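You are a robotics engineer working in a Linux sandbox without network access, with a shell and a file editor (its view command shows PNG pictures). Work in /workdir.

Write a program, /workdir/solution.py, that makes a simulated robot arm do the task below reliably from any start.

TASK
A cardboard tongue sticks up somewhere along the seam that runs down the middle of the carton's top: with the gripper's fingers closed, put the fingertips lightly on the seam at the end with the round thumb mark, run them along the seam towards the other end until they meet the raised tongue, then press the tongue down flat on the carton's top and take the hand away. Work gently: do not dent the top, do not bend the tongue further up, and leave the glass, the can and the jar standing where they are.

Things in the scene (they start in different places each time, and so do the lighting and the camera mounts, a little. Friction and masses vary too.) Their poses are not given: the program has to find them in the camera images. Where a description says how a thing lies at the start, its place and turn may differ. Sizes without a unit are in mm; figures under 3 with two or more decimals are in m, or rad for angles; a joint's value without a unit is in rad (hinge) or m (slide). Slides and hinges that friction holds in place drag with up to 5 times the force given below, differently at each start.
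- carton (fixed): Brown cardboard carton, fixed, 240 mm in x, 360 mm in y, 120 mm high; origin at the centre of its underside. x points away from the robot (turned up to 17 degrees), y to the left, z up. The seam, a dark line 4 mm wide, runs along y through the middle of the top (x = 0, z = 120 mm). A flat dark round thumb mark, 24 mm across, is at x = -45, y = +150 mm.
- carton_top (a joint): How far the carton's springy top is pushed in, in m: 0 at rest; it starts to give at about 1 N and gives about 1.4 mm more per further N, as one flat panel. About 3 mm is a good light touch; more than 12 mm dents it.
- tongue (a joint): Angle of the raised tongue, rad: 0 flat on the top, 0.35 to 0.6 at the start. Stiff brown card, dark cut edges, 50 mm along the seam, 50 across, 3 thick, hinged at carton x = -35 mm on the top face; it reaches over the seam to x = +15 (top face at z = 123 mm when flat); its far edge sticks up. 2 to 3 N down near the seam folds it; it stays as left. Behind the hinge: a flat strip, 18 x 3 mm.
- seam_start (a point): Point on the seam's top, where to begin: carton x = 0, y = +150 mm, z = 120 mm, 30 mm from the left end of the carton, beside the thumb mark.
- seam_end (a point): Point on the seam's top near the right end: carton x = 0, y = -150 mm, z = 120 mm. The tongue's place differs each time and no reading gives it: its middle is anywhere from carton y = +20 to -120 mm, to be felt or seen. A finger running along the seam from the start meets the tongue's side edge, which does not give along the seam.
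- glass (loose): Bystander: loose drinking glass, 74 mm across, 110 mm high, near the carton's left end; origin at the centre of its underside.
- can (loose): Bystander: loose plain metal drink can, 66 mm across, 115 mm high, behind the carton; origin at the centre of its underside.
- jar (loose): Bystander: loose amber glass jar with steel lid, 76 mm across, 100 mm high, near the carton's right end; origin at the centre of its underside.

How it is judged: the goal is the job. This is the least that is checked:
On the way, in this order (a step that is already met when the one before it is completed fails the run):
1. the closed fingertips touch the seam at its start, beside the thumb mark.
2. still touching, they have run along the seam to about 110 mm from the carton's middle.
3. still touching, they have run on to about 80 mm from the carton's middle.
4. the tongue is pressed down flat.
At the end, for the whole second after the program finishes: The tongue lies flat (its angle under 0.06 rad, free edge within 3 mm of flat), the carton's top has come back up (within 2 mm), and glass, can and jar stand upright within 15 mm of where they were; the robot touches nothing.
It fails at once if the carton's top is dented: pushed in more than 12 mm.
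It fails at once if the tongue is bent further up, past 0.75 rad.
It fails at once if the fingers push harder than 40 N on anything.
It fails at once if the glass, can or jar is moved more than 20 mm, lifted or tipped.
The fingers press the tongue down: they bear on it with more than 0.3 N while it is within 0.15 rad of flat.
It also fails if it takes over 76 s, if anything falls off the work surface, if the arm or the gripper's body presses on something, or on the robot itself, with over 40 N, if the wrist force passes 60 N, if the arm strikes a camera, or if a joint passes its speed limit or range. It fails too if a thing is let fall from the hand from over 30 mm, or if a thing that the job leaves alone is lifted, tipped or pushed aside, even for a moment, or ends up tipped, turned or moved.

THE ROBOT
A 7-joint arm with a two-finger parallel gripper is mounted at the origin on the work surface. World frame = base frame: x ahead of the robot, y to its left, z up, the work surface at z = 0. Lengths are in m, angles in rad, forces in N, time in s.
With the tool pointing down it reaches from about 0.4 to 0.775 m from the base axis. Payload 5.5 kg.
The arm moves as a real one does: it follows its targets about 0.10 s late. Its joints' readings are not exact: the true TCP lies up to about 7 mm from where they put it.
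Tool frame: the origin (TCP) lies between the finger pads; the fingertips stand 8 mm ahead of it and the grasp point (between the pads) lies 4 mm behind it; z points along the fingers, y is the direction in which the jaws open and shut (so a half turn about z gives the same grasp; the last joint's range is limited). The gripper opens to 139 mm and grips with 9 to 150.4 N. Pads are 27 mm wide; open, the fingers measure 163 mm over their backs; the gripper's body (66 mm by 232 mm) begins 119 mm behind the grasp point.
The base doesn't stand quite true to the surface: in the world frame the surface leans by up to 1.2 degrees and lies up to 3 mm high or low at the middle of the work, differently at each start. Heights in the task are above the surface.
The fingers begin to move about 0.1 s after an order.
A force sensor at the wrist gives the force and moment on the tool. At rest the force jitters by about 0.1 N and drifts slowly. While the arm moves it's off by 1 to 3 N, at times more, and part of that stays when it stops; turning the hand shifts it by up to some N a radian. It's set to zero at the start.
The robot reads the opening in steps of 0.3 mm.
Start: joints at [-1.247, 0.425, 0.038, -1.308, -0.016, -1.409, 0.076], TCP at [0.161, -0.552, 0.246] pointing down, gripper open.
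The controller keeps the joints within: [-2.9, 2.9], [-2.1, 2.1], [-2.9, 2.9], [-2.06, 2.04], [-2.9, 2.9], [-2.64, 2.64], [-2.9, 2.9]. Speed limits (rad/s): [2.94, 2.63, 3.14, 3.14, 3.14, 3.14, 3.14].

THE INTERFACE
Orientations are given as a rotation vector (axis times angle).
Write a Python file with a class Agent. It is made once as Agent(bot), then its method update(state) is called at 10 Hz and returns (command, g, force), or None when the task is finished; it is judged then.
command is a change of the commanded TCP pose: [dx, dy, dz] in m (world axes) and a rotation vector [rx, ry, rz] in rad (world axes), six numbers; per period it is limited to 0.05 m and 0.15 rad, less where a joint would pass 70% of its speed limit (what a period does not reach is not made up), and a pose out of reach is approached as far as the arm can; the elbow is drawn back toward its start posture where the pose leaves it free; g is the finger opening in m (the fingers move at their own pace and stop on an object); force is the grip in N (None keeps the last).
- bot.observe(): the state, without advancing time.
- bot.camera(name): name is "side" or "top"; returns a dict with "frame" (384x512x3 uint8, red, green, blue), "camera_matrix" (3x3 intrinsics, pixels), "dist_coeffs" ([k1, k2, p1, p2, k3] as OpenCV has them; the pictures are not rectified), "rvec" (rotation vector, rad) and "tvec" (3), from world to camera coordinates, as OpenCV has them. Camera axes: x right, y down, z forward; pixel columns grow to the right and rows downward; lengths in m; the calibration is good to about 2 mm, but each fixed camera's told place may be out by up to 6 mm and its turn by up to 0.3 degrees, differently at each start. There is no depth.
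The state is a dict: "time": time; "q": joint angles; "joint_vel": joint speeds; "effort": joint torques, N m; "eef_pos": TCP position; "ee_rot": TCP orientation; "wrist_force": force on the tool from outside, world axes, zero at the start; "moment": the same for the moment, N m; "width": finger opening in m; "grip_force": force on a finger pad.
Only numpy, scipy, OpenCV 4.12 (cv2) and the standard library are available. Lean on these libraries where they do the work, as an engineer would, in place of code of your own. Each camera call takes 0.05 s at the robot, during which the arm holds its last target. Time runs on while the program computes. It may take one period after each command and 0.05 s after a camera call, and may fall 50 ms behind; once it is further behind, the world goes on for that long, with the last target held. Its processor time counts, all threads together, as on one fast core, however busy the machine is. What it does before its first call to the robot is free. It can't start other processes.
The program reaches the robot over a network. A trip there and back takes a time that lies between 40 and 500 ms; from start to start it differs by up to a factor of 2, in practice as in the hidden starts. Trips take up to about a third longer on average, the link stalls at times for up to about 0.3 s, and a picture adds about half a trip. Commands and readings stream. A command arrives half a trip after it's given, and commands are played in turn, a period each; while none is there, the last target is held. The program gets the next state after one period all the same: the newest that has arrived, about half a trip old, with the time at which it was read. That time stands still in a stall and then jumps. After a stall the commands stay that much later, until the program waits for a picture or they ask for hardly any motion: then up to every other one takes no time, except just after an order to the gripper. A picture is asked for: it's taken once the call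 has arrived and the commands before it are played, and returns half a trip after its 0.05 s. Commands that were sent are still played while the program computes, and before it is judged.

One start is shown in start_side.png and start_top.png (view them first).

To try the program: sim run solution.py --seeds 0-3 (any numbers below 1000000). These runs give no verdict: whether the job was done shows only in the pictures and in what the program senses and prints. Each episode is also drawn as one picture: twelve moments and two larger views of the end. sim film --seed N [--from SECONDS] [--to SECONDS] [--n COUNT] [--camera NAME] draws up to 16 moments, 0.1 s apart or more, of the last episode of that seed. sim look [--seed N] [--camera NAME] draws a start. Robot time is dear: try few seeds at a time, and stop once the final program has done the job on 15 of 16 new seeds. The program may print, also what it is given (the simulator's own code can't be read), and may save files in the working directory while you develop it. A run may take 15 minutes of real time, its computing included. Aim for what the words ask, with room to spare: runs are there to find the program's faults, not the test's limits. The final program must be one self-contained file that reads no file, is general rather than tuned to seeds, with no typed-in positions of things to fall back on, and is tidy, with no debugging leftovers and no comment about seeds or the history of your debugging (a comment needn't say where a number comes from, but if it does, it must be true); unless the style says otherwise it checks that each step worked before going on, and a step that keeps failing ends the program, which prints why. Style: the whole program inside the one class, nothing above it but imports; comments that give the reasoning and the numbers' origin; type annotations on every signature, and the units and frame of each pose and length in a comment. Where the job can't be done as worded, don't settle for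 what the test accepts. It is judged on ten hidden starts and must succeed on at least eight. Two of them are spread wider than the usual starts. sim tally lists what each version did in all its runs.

View /workdir/start_side.png

View /workdir/start_top.png

```bash
cd /workdir; ls -la; sim --help; sim run --help; sim look --help; sim film --help; python3 -V; nproc
```

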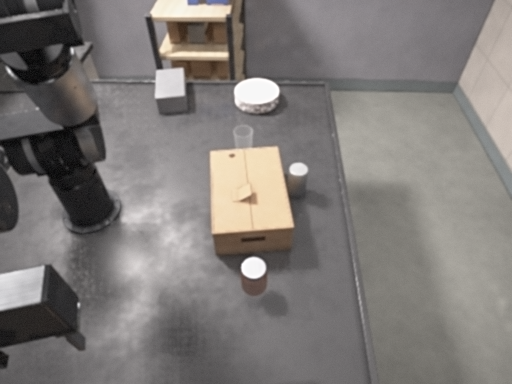

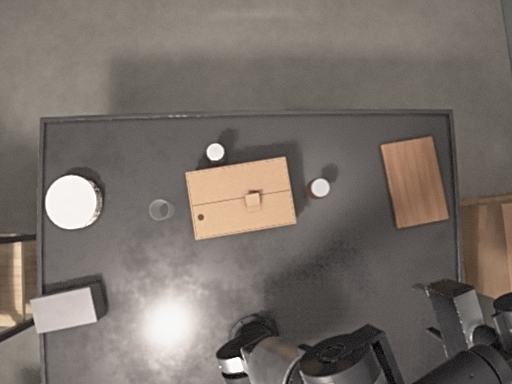

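```text
total 496
drwxr-xr-x  3 agent agent   4096 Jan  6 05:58 .
drwxr-xr-x 23 root  root    4096 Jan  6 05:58 ..
drwxr-xr-x  2 agent agent   4096 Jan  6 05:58 pics
-rw-r--r--  1 agent agent 235988 Jan  1  1970 start_side.png
-rw-r--r--  1 agent agent 258022 Jan  1  1970 start_top.png
usage: sim [-h] {run,look,film,tally} ...

positional arguments:
  {run,look,film,tally}

options:
  -h, --help            show this help message and exit
usage: sim run [-h] [--seeds SEEDS] [--film] program

positional arguments:
  program

options:
  -h, --help     show this help message and exit
  --seeds SEEDS
  --film
usage: sim look [-h] [--seed SEED] [--camera CAMERA]

options:
  -h, --help       show this help message and exit
  --seed SEED
  --camera CAMERA
usage: sim film [-h] [--seed SEED] [--from START] [--to STOP] [--n N]
                [--camera CAMERA]

options:
  -h, --help       show this help message and exit
  --seed SEED
  --from START
  --to STOP
  --n N
  --camera CAMERA
Python 3.13.15
4
```

```bash
cd /workdir; mkdir -p data; cat > grab.py <<'E'
import pickle, time, numpy as np
class Agent:
    def __init__(s, bot):
        s.bot=bot
    def update(s, st):
        d={n:s.bot.camera(n) for n in ("top","side")}
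        d['st']=st
        d['top2']=s.bot.camera('top')
        n=f"data/g{time.time_ns()}.pkl"
        pickle.dump(d,open(n,'wb'))
        print(n, st, s.bot.observe()['time'])
        for k in ('top','side'): print({a:b for a,b in d[k].items() if a!='frame'})
        return None
E
time sim run grab.py --seeds 0-1; ls data pics; sim look --seed 2; sim tally
```

```text
seed 0: ran (2.52 s)
  peaks (forces smoothed over 0.04 s; joint_speed as a share of its limit): {'wrist_N': 0.07, 'joint_speed': 0.0}
  printed:
    data/g1799215129735331888.pkl {'time': 0.0, 'q': array([-1.24740024,  0.42538886,  0.03767607, -1.30832867, -0.01553472,
           -1.40881683,  0.07640722]), 'joint_vel': array([-0.00277984, -0.00119809, -0.00237359,  0.0003747 ,  0.00104691,
            0.00321894,  0.00042261]), 'effort': array([-3.86823451e-01, -6.12649999e+01, -3.01303649e+00,  2.87019701e+01,
           -1.83704591e+00,  3.31425933e-03,  3.01287613e-02]), 'eef_pos': array([ 0.16109419, -0.551904  ,  0.24612253]), 'ee_rot': array([-2.51287699e+00,  1.88459595e+00,  6.86239494e-04]), 'wrist_force': array([0., 0., 0.]), 'moment': array([-0.00189183, -0.0012237 , -0.00284561]), 'grip_force': 0.0, 'width': 0.1386} 1.0667
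    {'camera_matrix': array([[328.10281161,   0.        , 256.21826951],
           [  0.        , 328.10281161, 191.33003013],
           [  0.        ,   0.        ,   1.        ]]), 'dist_coeffs': array([-0.08226693,  0.        ,  0.        ,  0.        ,  0.        ]), 'rvec': array([ 2.16632423, -2.18313924,  0.0808073 ]), 'tvec': array([-0.01227312,  0.59173472,  1.23146742])}
    {'camera_matrix': array([[363.84112734,   0.        , 252.91173862],
           [  0.        , 363.84112734, 194.74797606],
           [  0.        ,   0.        ,   1.        ]]), 'dist_coeffs': array([-0.03205786,  0.        ,  0.        ,  0.        ,  0.        ]), 'rvec': array([ 2.41378804,  0.05024892, -0.01225098]), 'tvec': array([-0.58529855,  0.03383775,  1.23262668])}
seed 1: ran (2.45 s)
  peaks (forces smoothed over 0.04 s; joint_speed as a share of its limit): {'wrist_N': 0.06, 'joint_speed': 0.0}
  printed:
    data/g1799215129872397577.pkl {'time': 0.0, 'q': array([-1.2474092 ,  0.42539676,  0.03765764, -1.30833319, -0.01555291,
           -1.40880014,  0.07639806]), 'joint_vel': array([-2.32764612e-03, -5.28518240e-05,  3.12358182e-03,  1.98097593e-03,
            1.51127225e-03,  2.83358293e-03,  1.20934188e-03]), 'effort': array([ 9.21388268e-01, -6.16591915e+01, -2.49645145e+00,  2.86658439e+01,
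           -1.66417793e+00, -2.13701524e-02,  2.98723684e-02]), 'eef_pos': array([ 0.16107319, -0.55191386,  0.24611828]), 'ee_rot': array([-2.51288293e+00,  1.88462708e+00,  7.02237801e-04]), 'wrist_force': array([0., 0., 0.]), 'moment': array([ 0.00280807, -0.00642474,  0.00190083]), 'grip_force': 0.0, 'width': 0.1386} 0.9917
    {'camera_matrix': array([[328.10281161,   0.        , 256.21826951],
           [  0.        , 328.10281161, 191.33003013],
           [  0.        ,   0.        ,   1.        ]]), 'dist_coeffs': array([-0.08226693,  0.        ,  0.        ,  0.        ,  0.        ]), 'rvec': array([ 2.16013529, -2.2042187 ,  0.08269793]), 'tvec': array([0.01023244, 0.58808945, 1.25499402])}
    {'camera_matrix': array([[363.84112734,   0.        , 252.91173862],
           [  0.        , 363.84112734, 194.74797606],
           [  0.        ,   0.        ,   1.        ]]), 'dist_coeffs': array([-0.03205786,  0.        ,  0.        ,  0.        ,  0.        ]), 'rvec': array([ 2.43737039e+00, -5.41701053e-05, -4.95351705e-02]), 'tvec': array([-0.58211301,  0.06571245,  1.24020489])}
2 run
data:
g1799215129735331888.pkl
g1799215129872397577.pkl

pics:
picture: /workdir/pics/look_1.png
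version 1, grab.py: 2 runs, on seeds 0-1; peak wrist force 0 N, highest fall 0 mm, largest shift of a thing to be left alone 0 mm
The program as it stands hasn't run.

real	0m4.114s
user	0m0.029s
sys	0m0.008s
```

```bash
cd /workdir; sim run grab.py --seeds 2-11 | grep -E "^seed"; ls pics; cat > mont.py <<'E'
import pickle,glob,cv2,numpy as np
fs=sorted(glob.glob('data/g*.pkl'))
for cam in ('top','side'):
    ims=[pickle.load(open(f,'rb'))[cam]['frame'][:,:,::-1] for f in fs]
    cv2.imwrite(f'm_{cam}.png',np.vstack([np.hstack(ims[i:i+4]) for i in range(0,12,4)]))
E
python3 mont.py
```

View /workdir/m_top.png

View /workdir/m_side.png

```text
seed 2: ran (2.4 s)
seed 3: ran (2.55 s)
seed 4: ran (2.36 s)
seed 5: ran (2.39 s)
seed 6: ran (2.73 s)
seed 7: ran (2.25 s)
seed 8: ran (2.7 s)
seed 9: ran (2.25 s)
seed 10: ran (2.33 s)
seed 11: ran (2.47 s)
look_1.png
```

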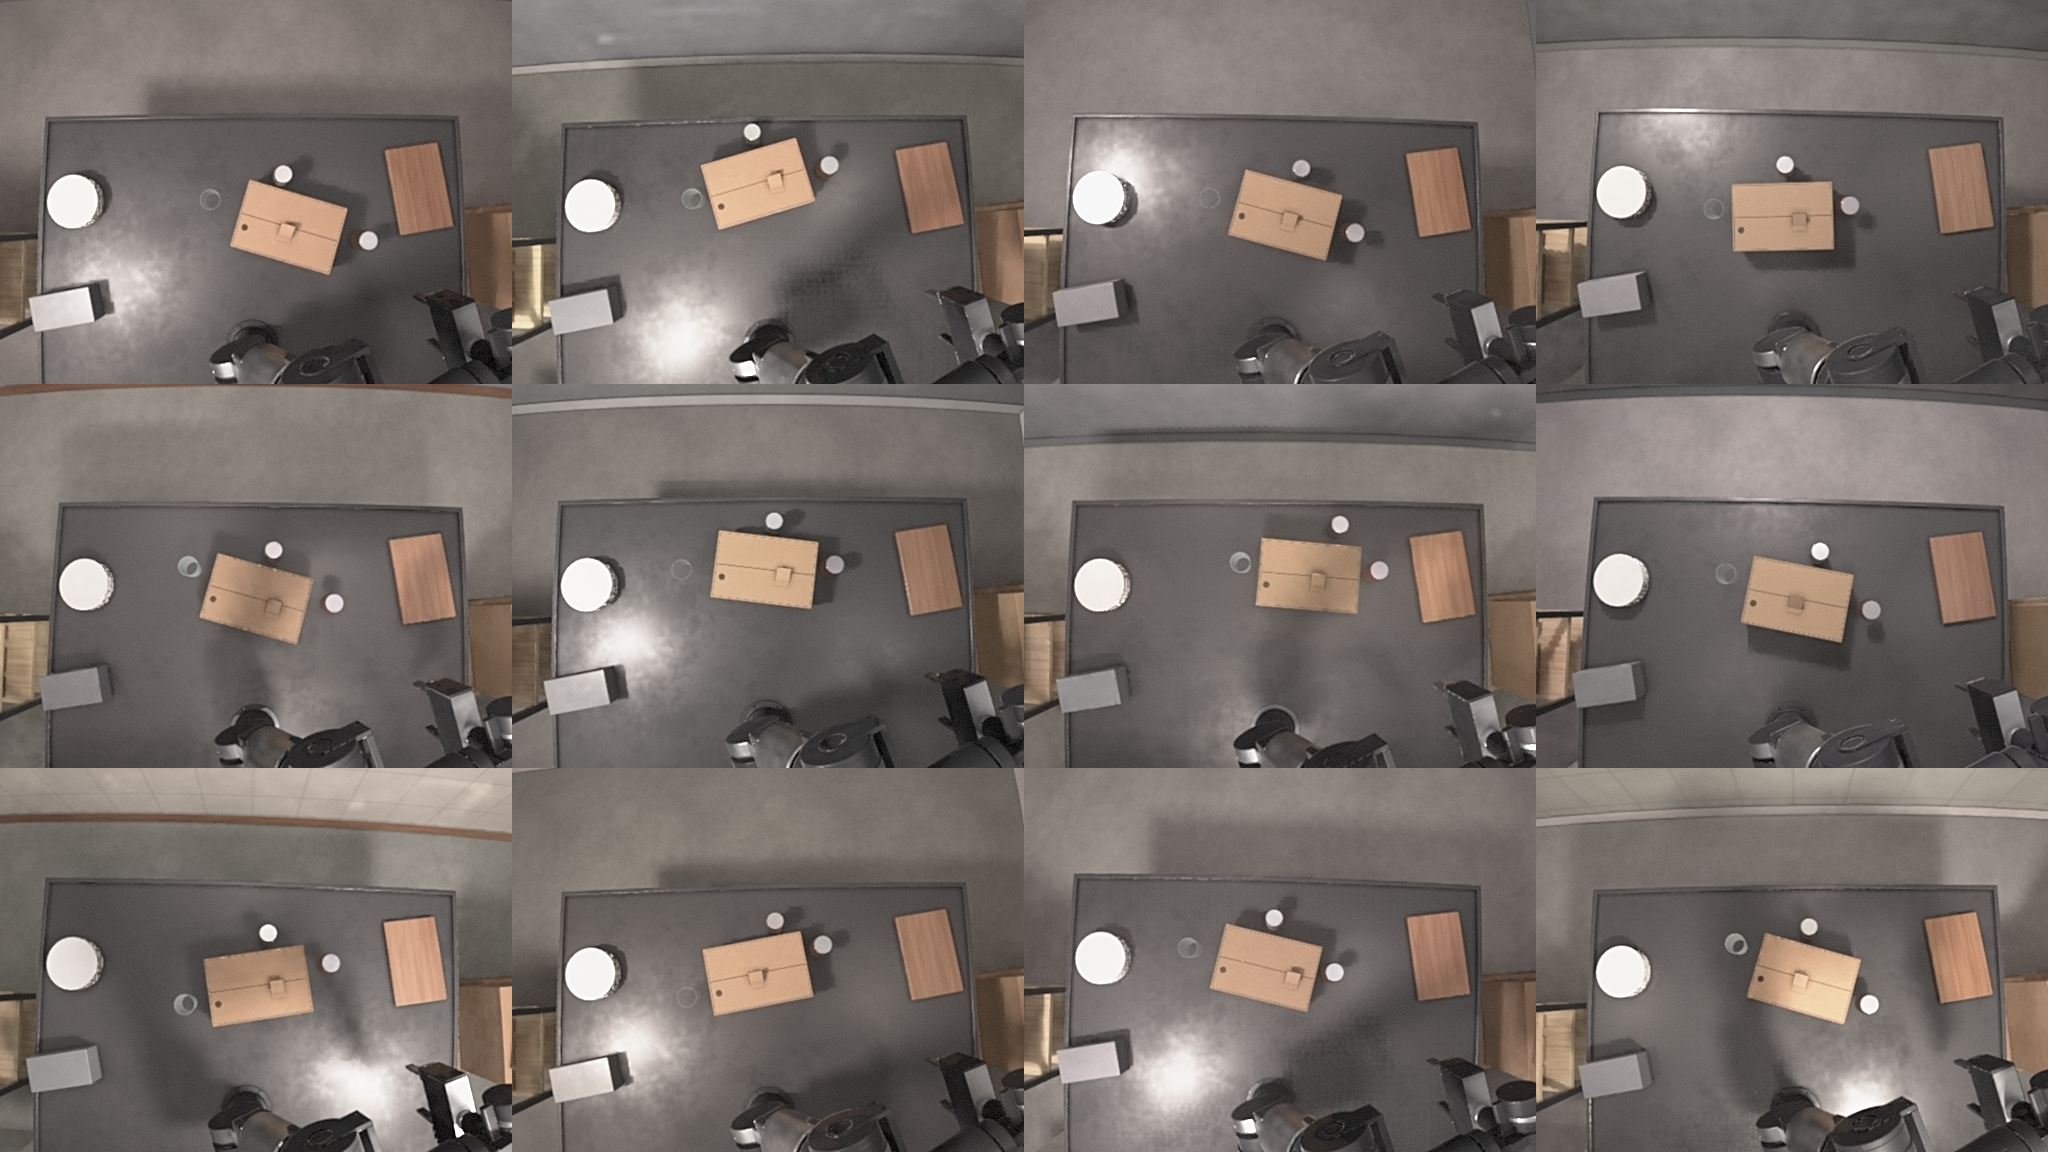

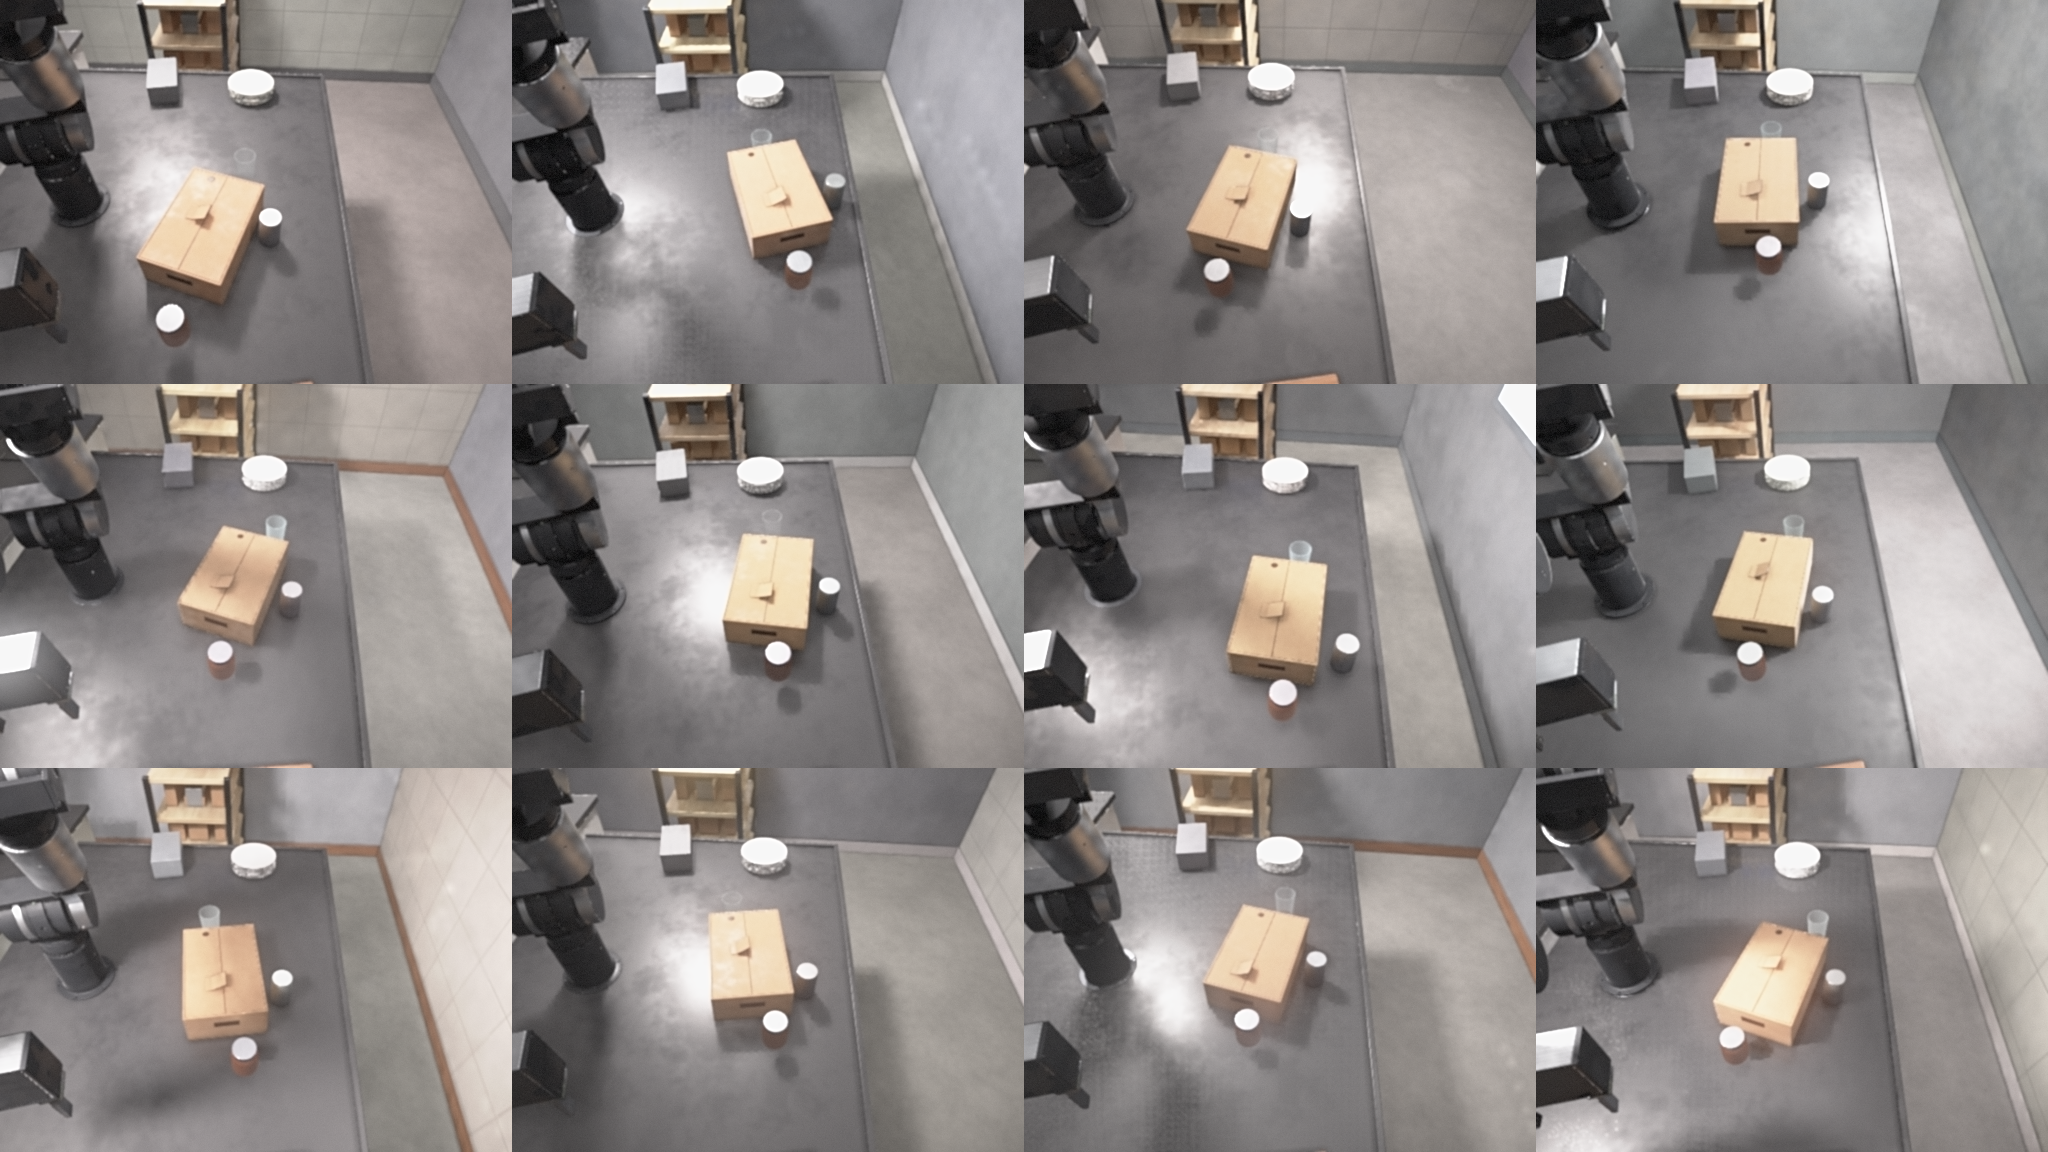

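```bash
cd /workdir; cat > vis.py <<'E'
import pickle,glob,cv2,numpy as np
from scipy.spatial.transform import Rotation as R
def proj(c,P):
    return cv2.projectPoints(np.asarray(P,float).reshape(-1,1,3),c['rvec'],c['tvec'],c['camera_matrix'],c['dist_coeffs'])[0].reshape(-1,2)
def back(c,px,z):
    n=cv2.undistortPoints(np.asarray(px,float).reshape(-1,1,2),c['camera_matrix'],c['dist_coeffs']).reshape(-1,2)
    Rm=R.from_rotvec(c['rvec']).as_matrix(); o=-Rm.T@c['tvec']
    d=np.c_[n,np.ones(len(n))]@Rm
    return o+d*((z-o[2])/d[:,2])[:,None]
def coarse(c):
    f=c['frame'].astype(np.float32)
    m=((f[...,0]-f[...,2])/(f[...,0]+10)>0.17)&(f[...,0]>90)
    m=cv2.morphologyEx(m.astype(np.uint8),cv2.MORPH_CLOSE,np.ones((3,3)))
    m=cv2.morphologyEx(m,cv2.MORPH_OPEN,np.ones((7,7)))
    out=[]
    for k in cv2.findContours(m,cv2.RETR_EXTERNAL,cv2.CHAIN_APPROX_NONE)[0]:
        if len(k)<100: continue
        (x,y),(w,h),a=cv2.minAreaRect(back(c,k,.12)[:,:2].astype(np.float32))
        if w>h: w,h,a=h,w,a+90
        a=(a+90)%180-90
        out.append((abs(w-.24)+abs(h-.36),x,y,np.radians(a),w,h))
    return sorted(out)
if __name__=='__main__':
  rows={'top':[],'side':[]}
  for f in sorted(glob.glob('data/g*.pkl')):
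    d=pickle.load(open(f,'rb'))
    o=coarse(d['top']); print(np.round(o[:2],3).tolist())
    _,x,y,a,_,_=o[0]
    gx,gy=np.meshgrid(np.arange(-150,150),np.arange(210,-210,-1))
    P=R.from_euler('z',a).apply(np.c_[gx.ravel()/1e3,gy.ravel()/1e3,np.zeros(gx.size)])+[x,y,.12]
    for k in rows:
        c=d[k]; uv=proj(c,P).reshape(*gx.shape,2).astype(np.float32)
        rows[k].append(cv2.remap(c['frame'],uv,None,cv2.INTER_CUBIC)[:,:,::-1])
  for k in rows: print(k,-R.from_rotvec(d[k]['rvec']).inv().apply(d[k]['tvec']))
  cv2.imwrite('r.png',np.vstack([np.hstack(rows[k][i:i+6]) for i in (0,6) for k in rows]))
E
python3 vis.py
```

View /workdir/r.png

```text
[[0.031, 0.458, -0.13, -0.294, 0.256, 0.375], [0.079, 0.592, -0.602, -1.427, 0.207, 0.314]]
[[0.031, 0.613, 0.039, 0.273, 0.258, 0.373], [0.063, 0.335, -0.858, 1.521, 0.199, 0.382]]
[[0.025, 0.504, -0.031, -0.246, 0.255, 0.371], [0.079, 0.596, -0.601, -1.428, 0.206, 0.315]]
[[0.019, 0.473, 0.044, 0.05, 0.251, 0.368], [0.04, 0.236, 0.868, -1.527, 0.219, 0.341]]
[[0.027, 0.503, 0.003, -0.25, 0.253, 0.374], [0.062, 0.238, 0.872, -1.539, 0.207, 0.331]]
[[0.023, 0.595, 0.001, -0.127, 0.253, 0.37], [0.085, 0.585, -0.598, -1.43, 0.204, 0.311]]
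[[0.062, 0.594, -0.608, -1.419, 0.218, 0.319], [0.066, 0.588, -0.137, -0.069, 0.256, 0.41]]
[[0.022, 0.497, -0.014, -0.158, 0.25, 0.372], [0.08, 0.591, -0.605, -1.419, 0.205, 0.314]]
[[0.027, 0.487, -0.031, 0.172, 0.251, 0.376], [0.052, 0.329, -0.894, -1.558, 0.232, 0.404]]
[[0.028, 0.543, 0.035, 0.158, 0.256, 0.372], [0.07, 0.596, -0.603, -1.422, 0.213, 0.317]]
[[0.028, 0.532, 0.032, -0.215, 0.254, 0.374], [0.078, 0.591, -0.603, -1.423, 0.207, 0.315]]
[[0.027, 0.509, -0.037, -0.276, 0.255, 0.372], [0.039, 0.22, 0.874, -1.554, 0.21, 0.351]]
top [ 0.46623528 -0.00231376  1.3017082 ]
side [ 0.61038594 -0.75552711  0.99701248]
```

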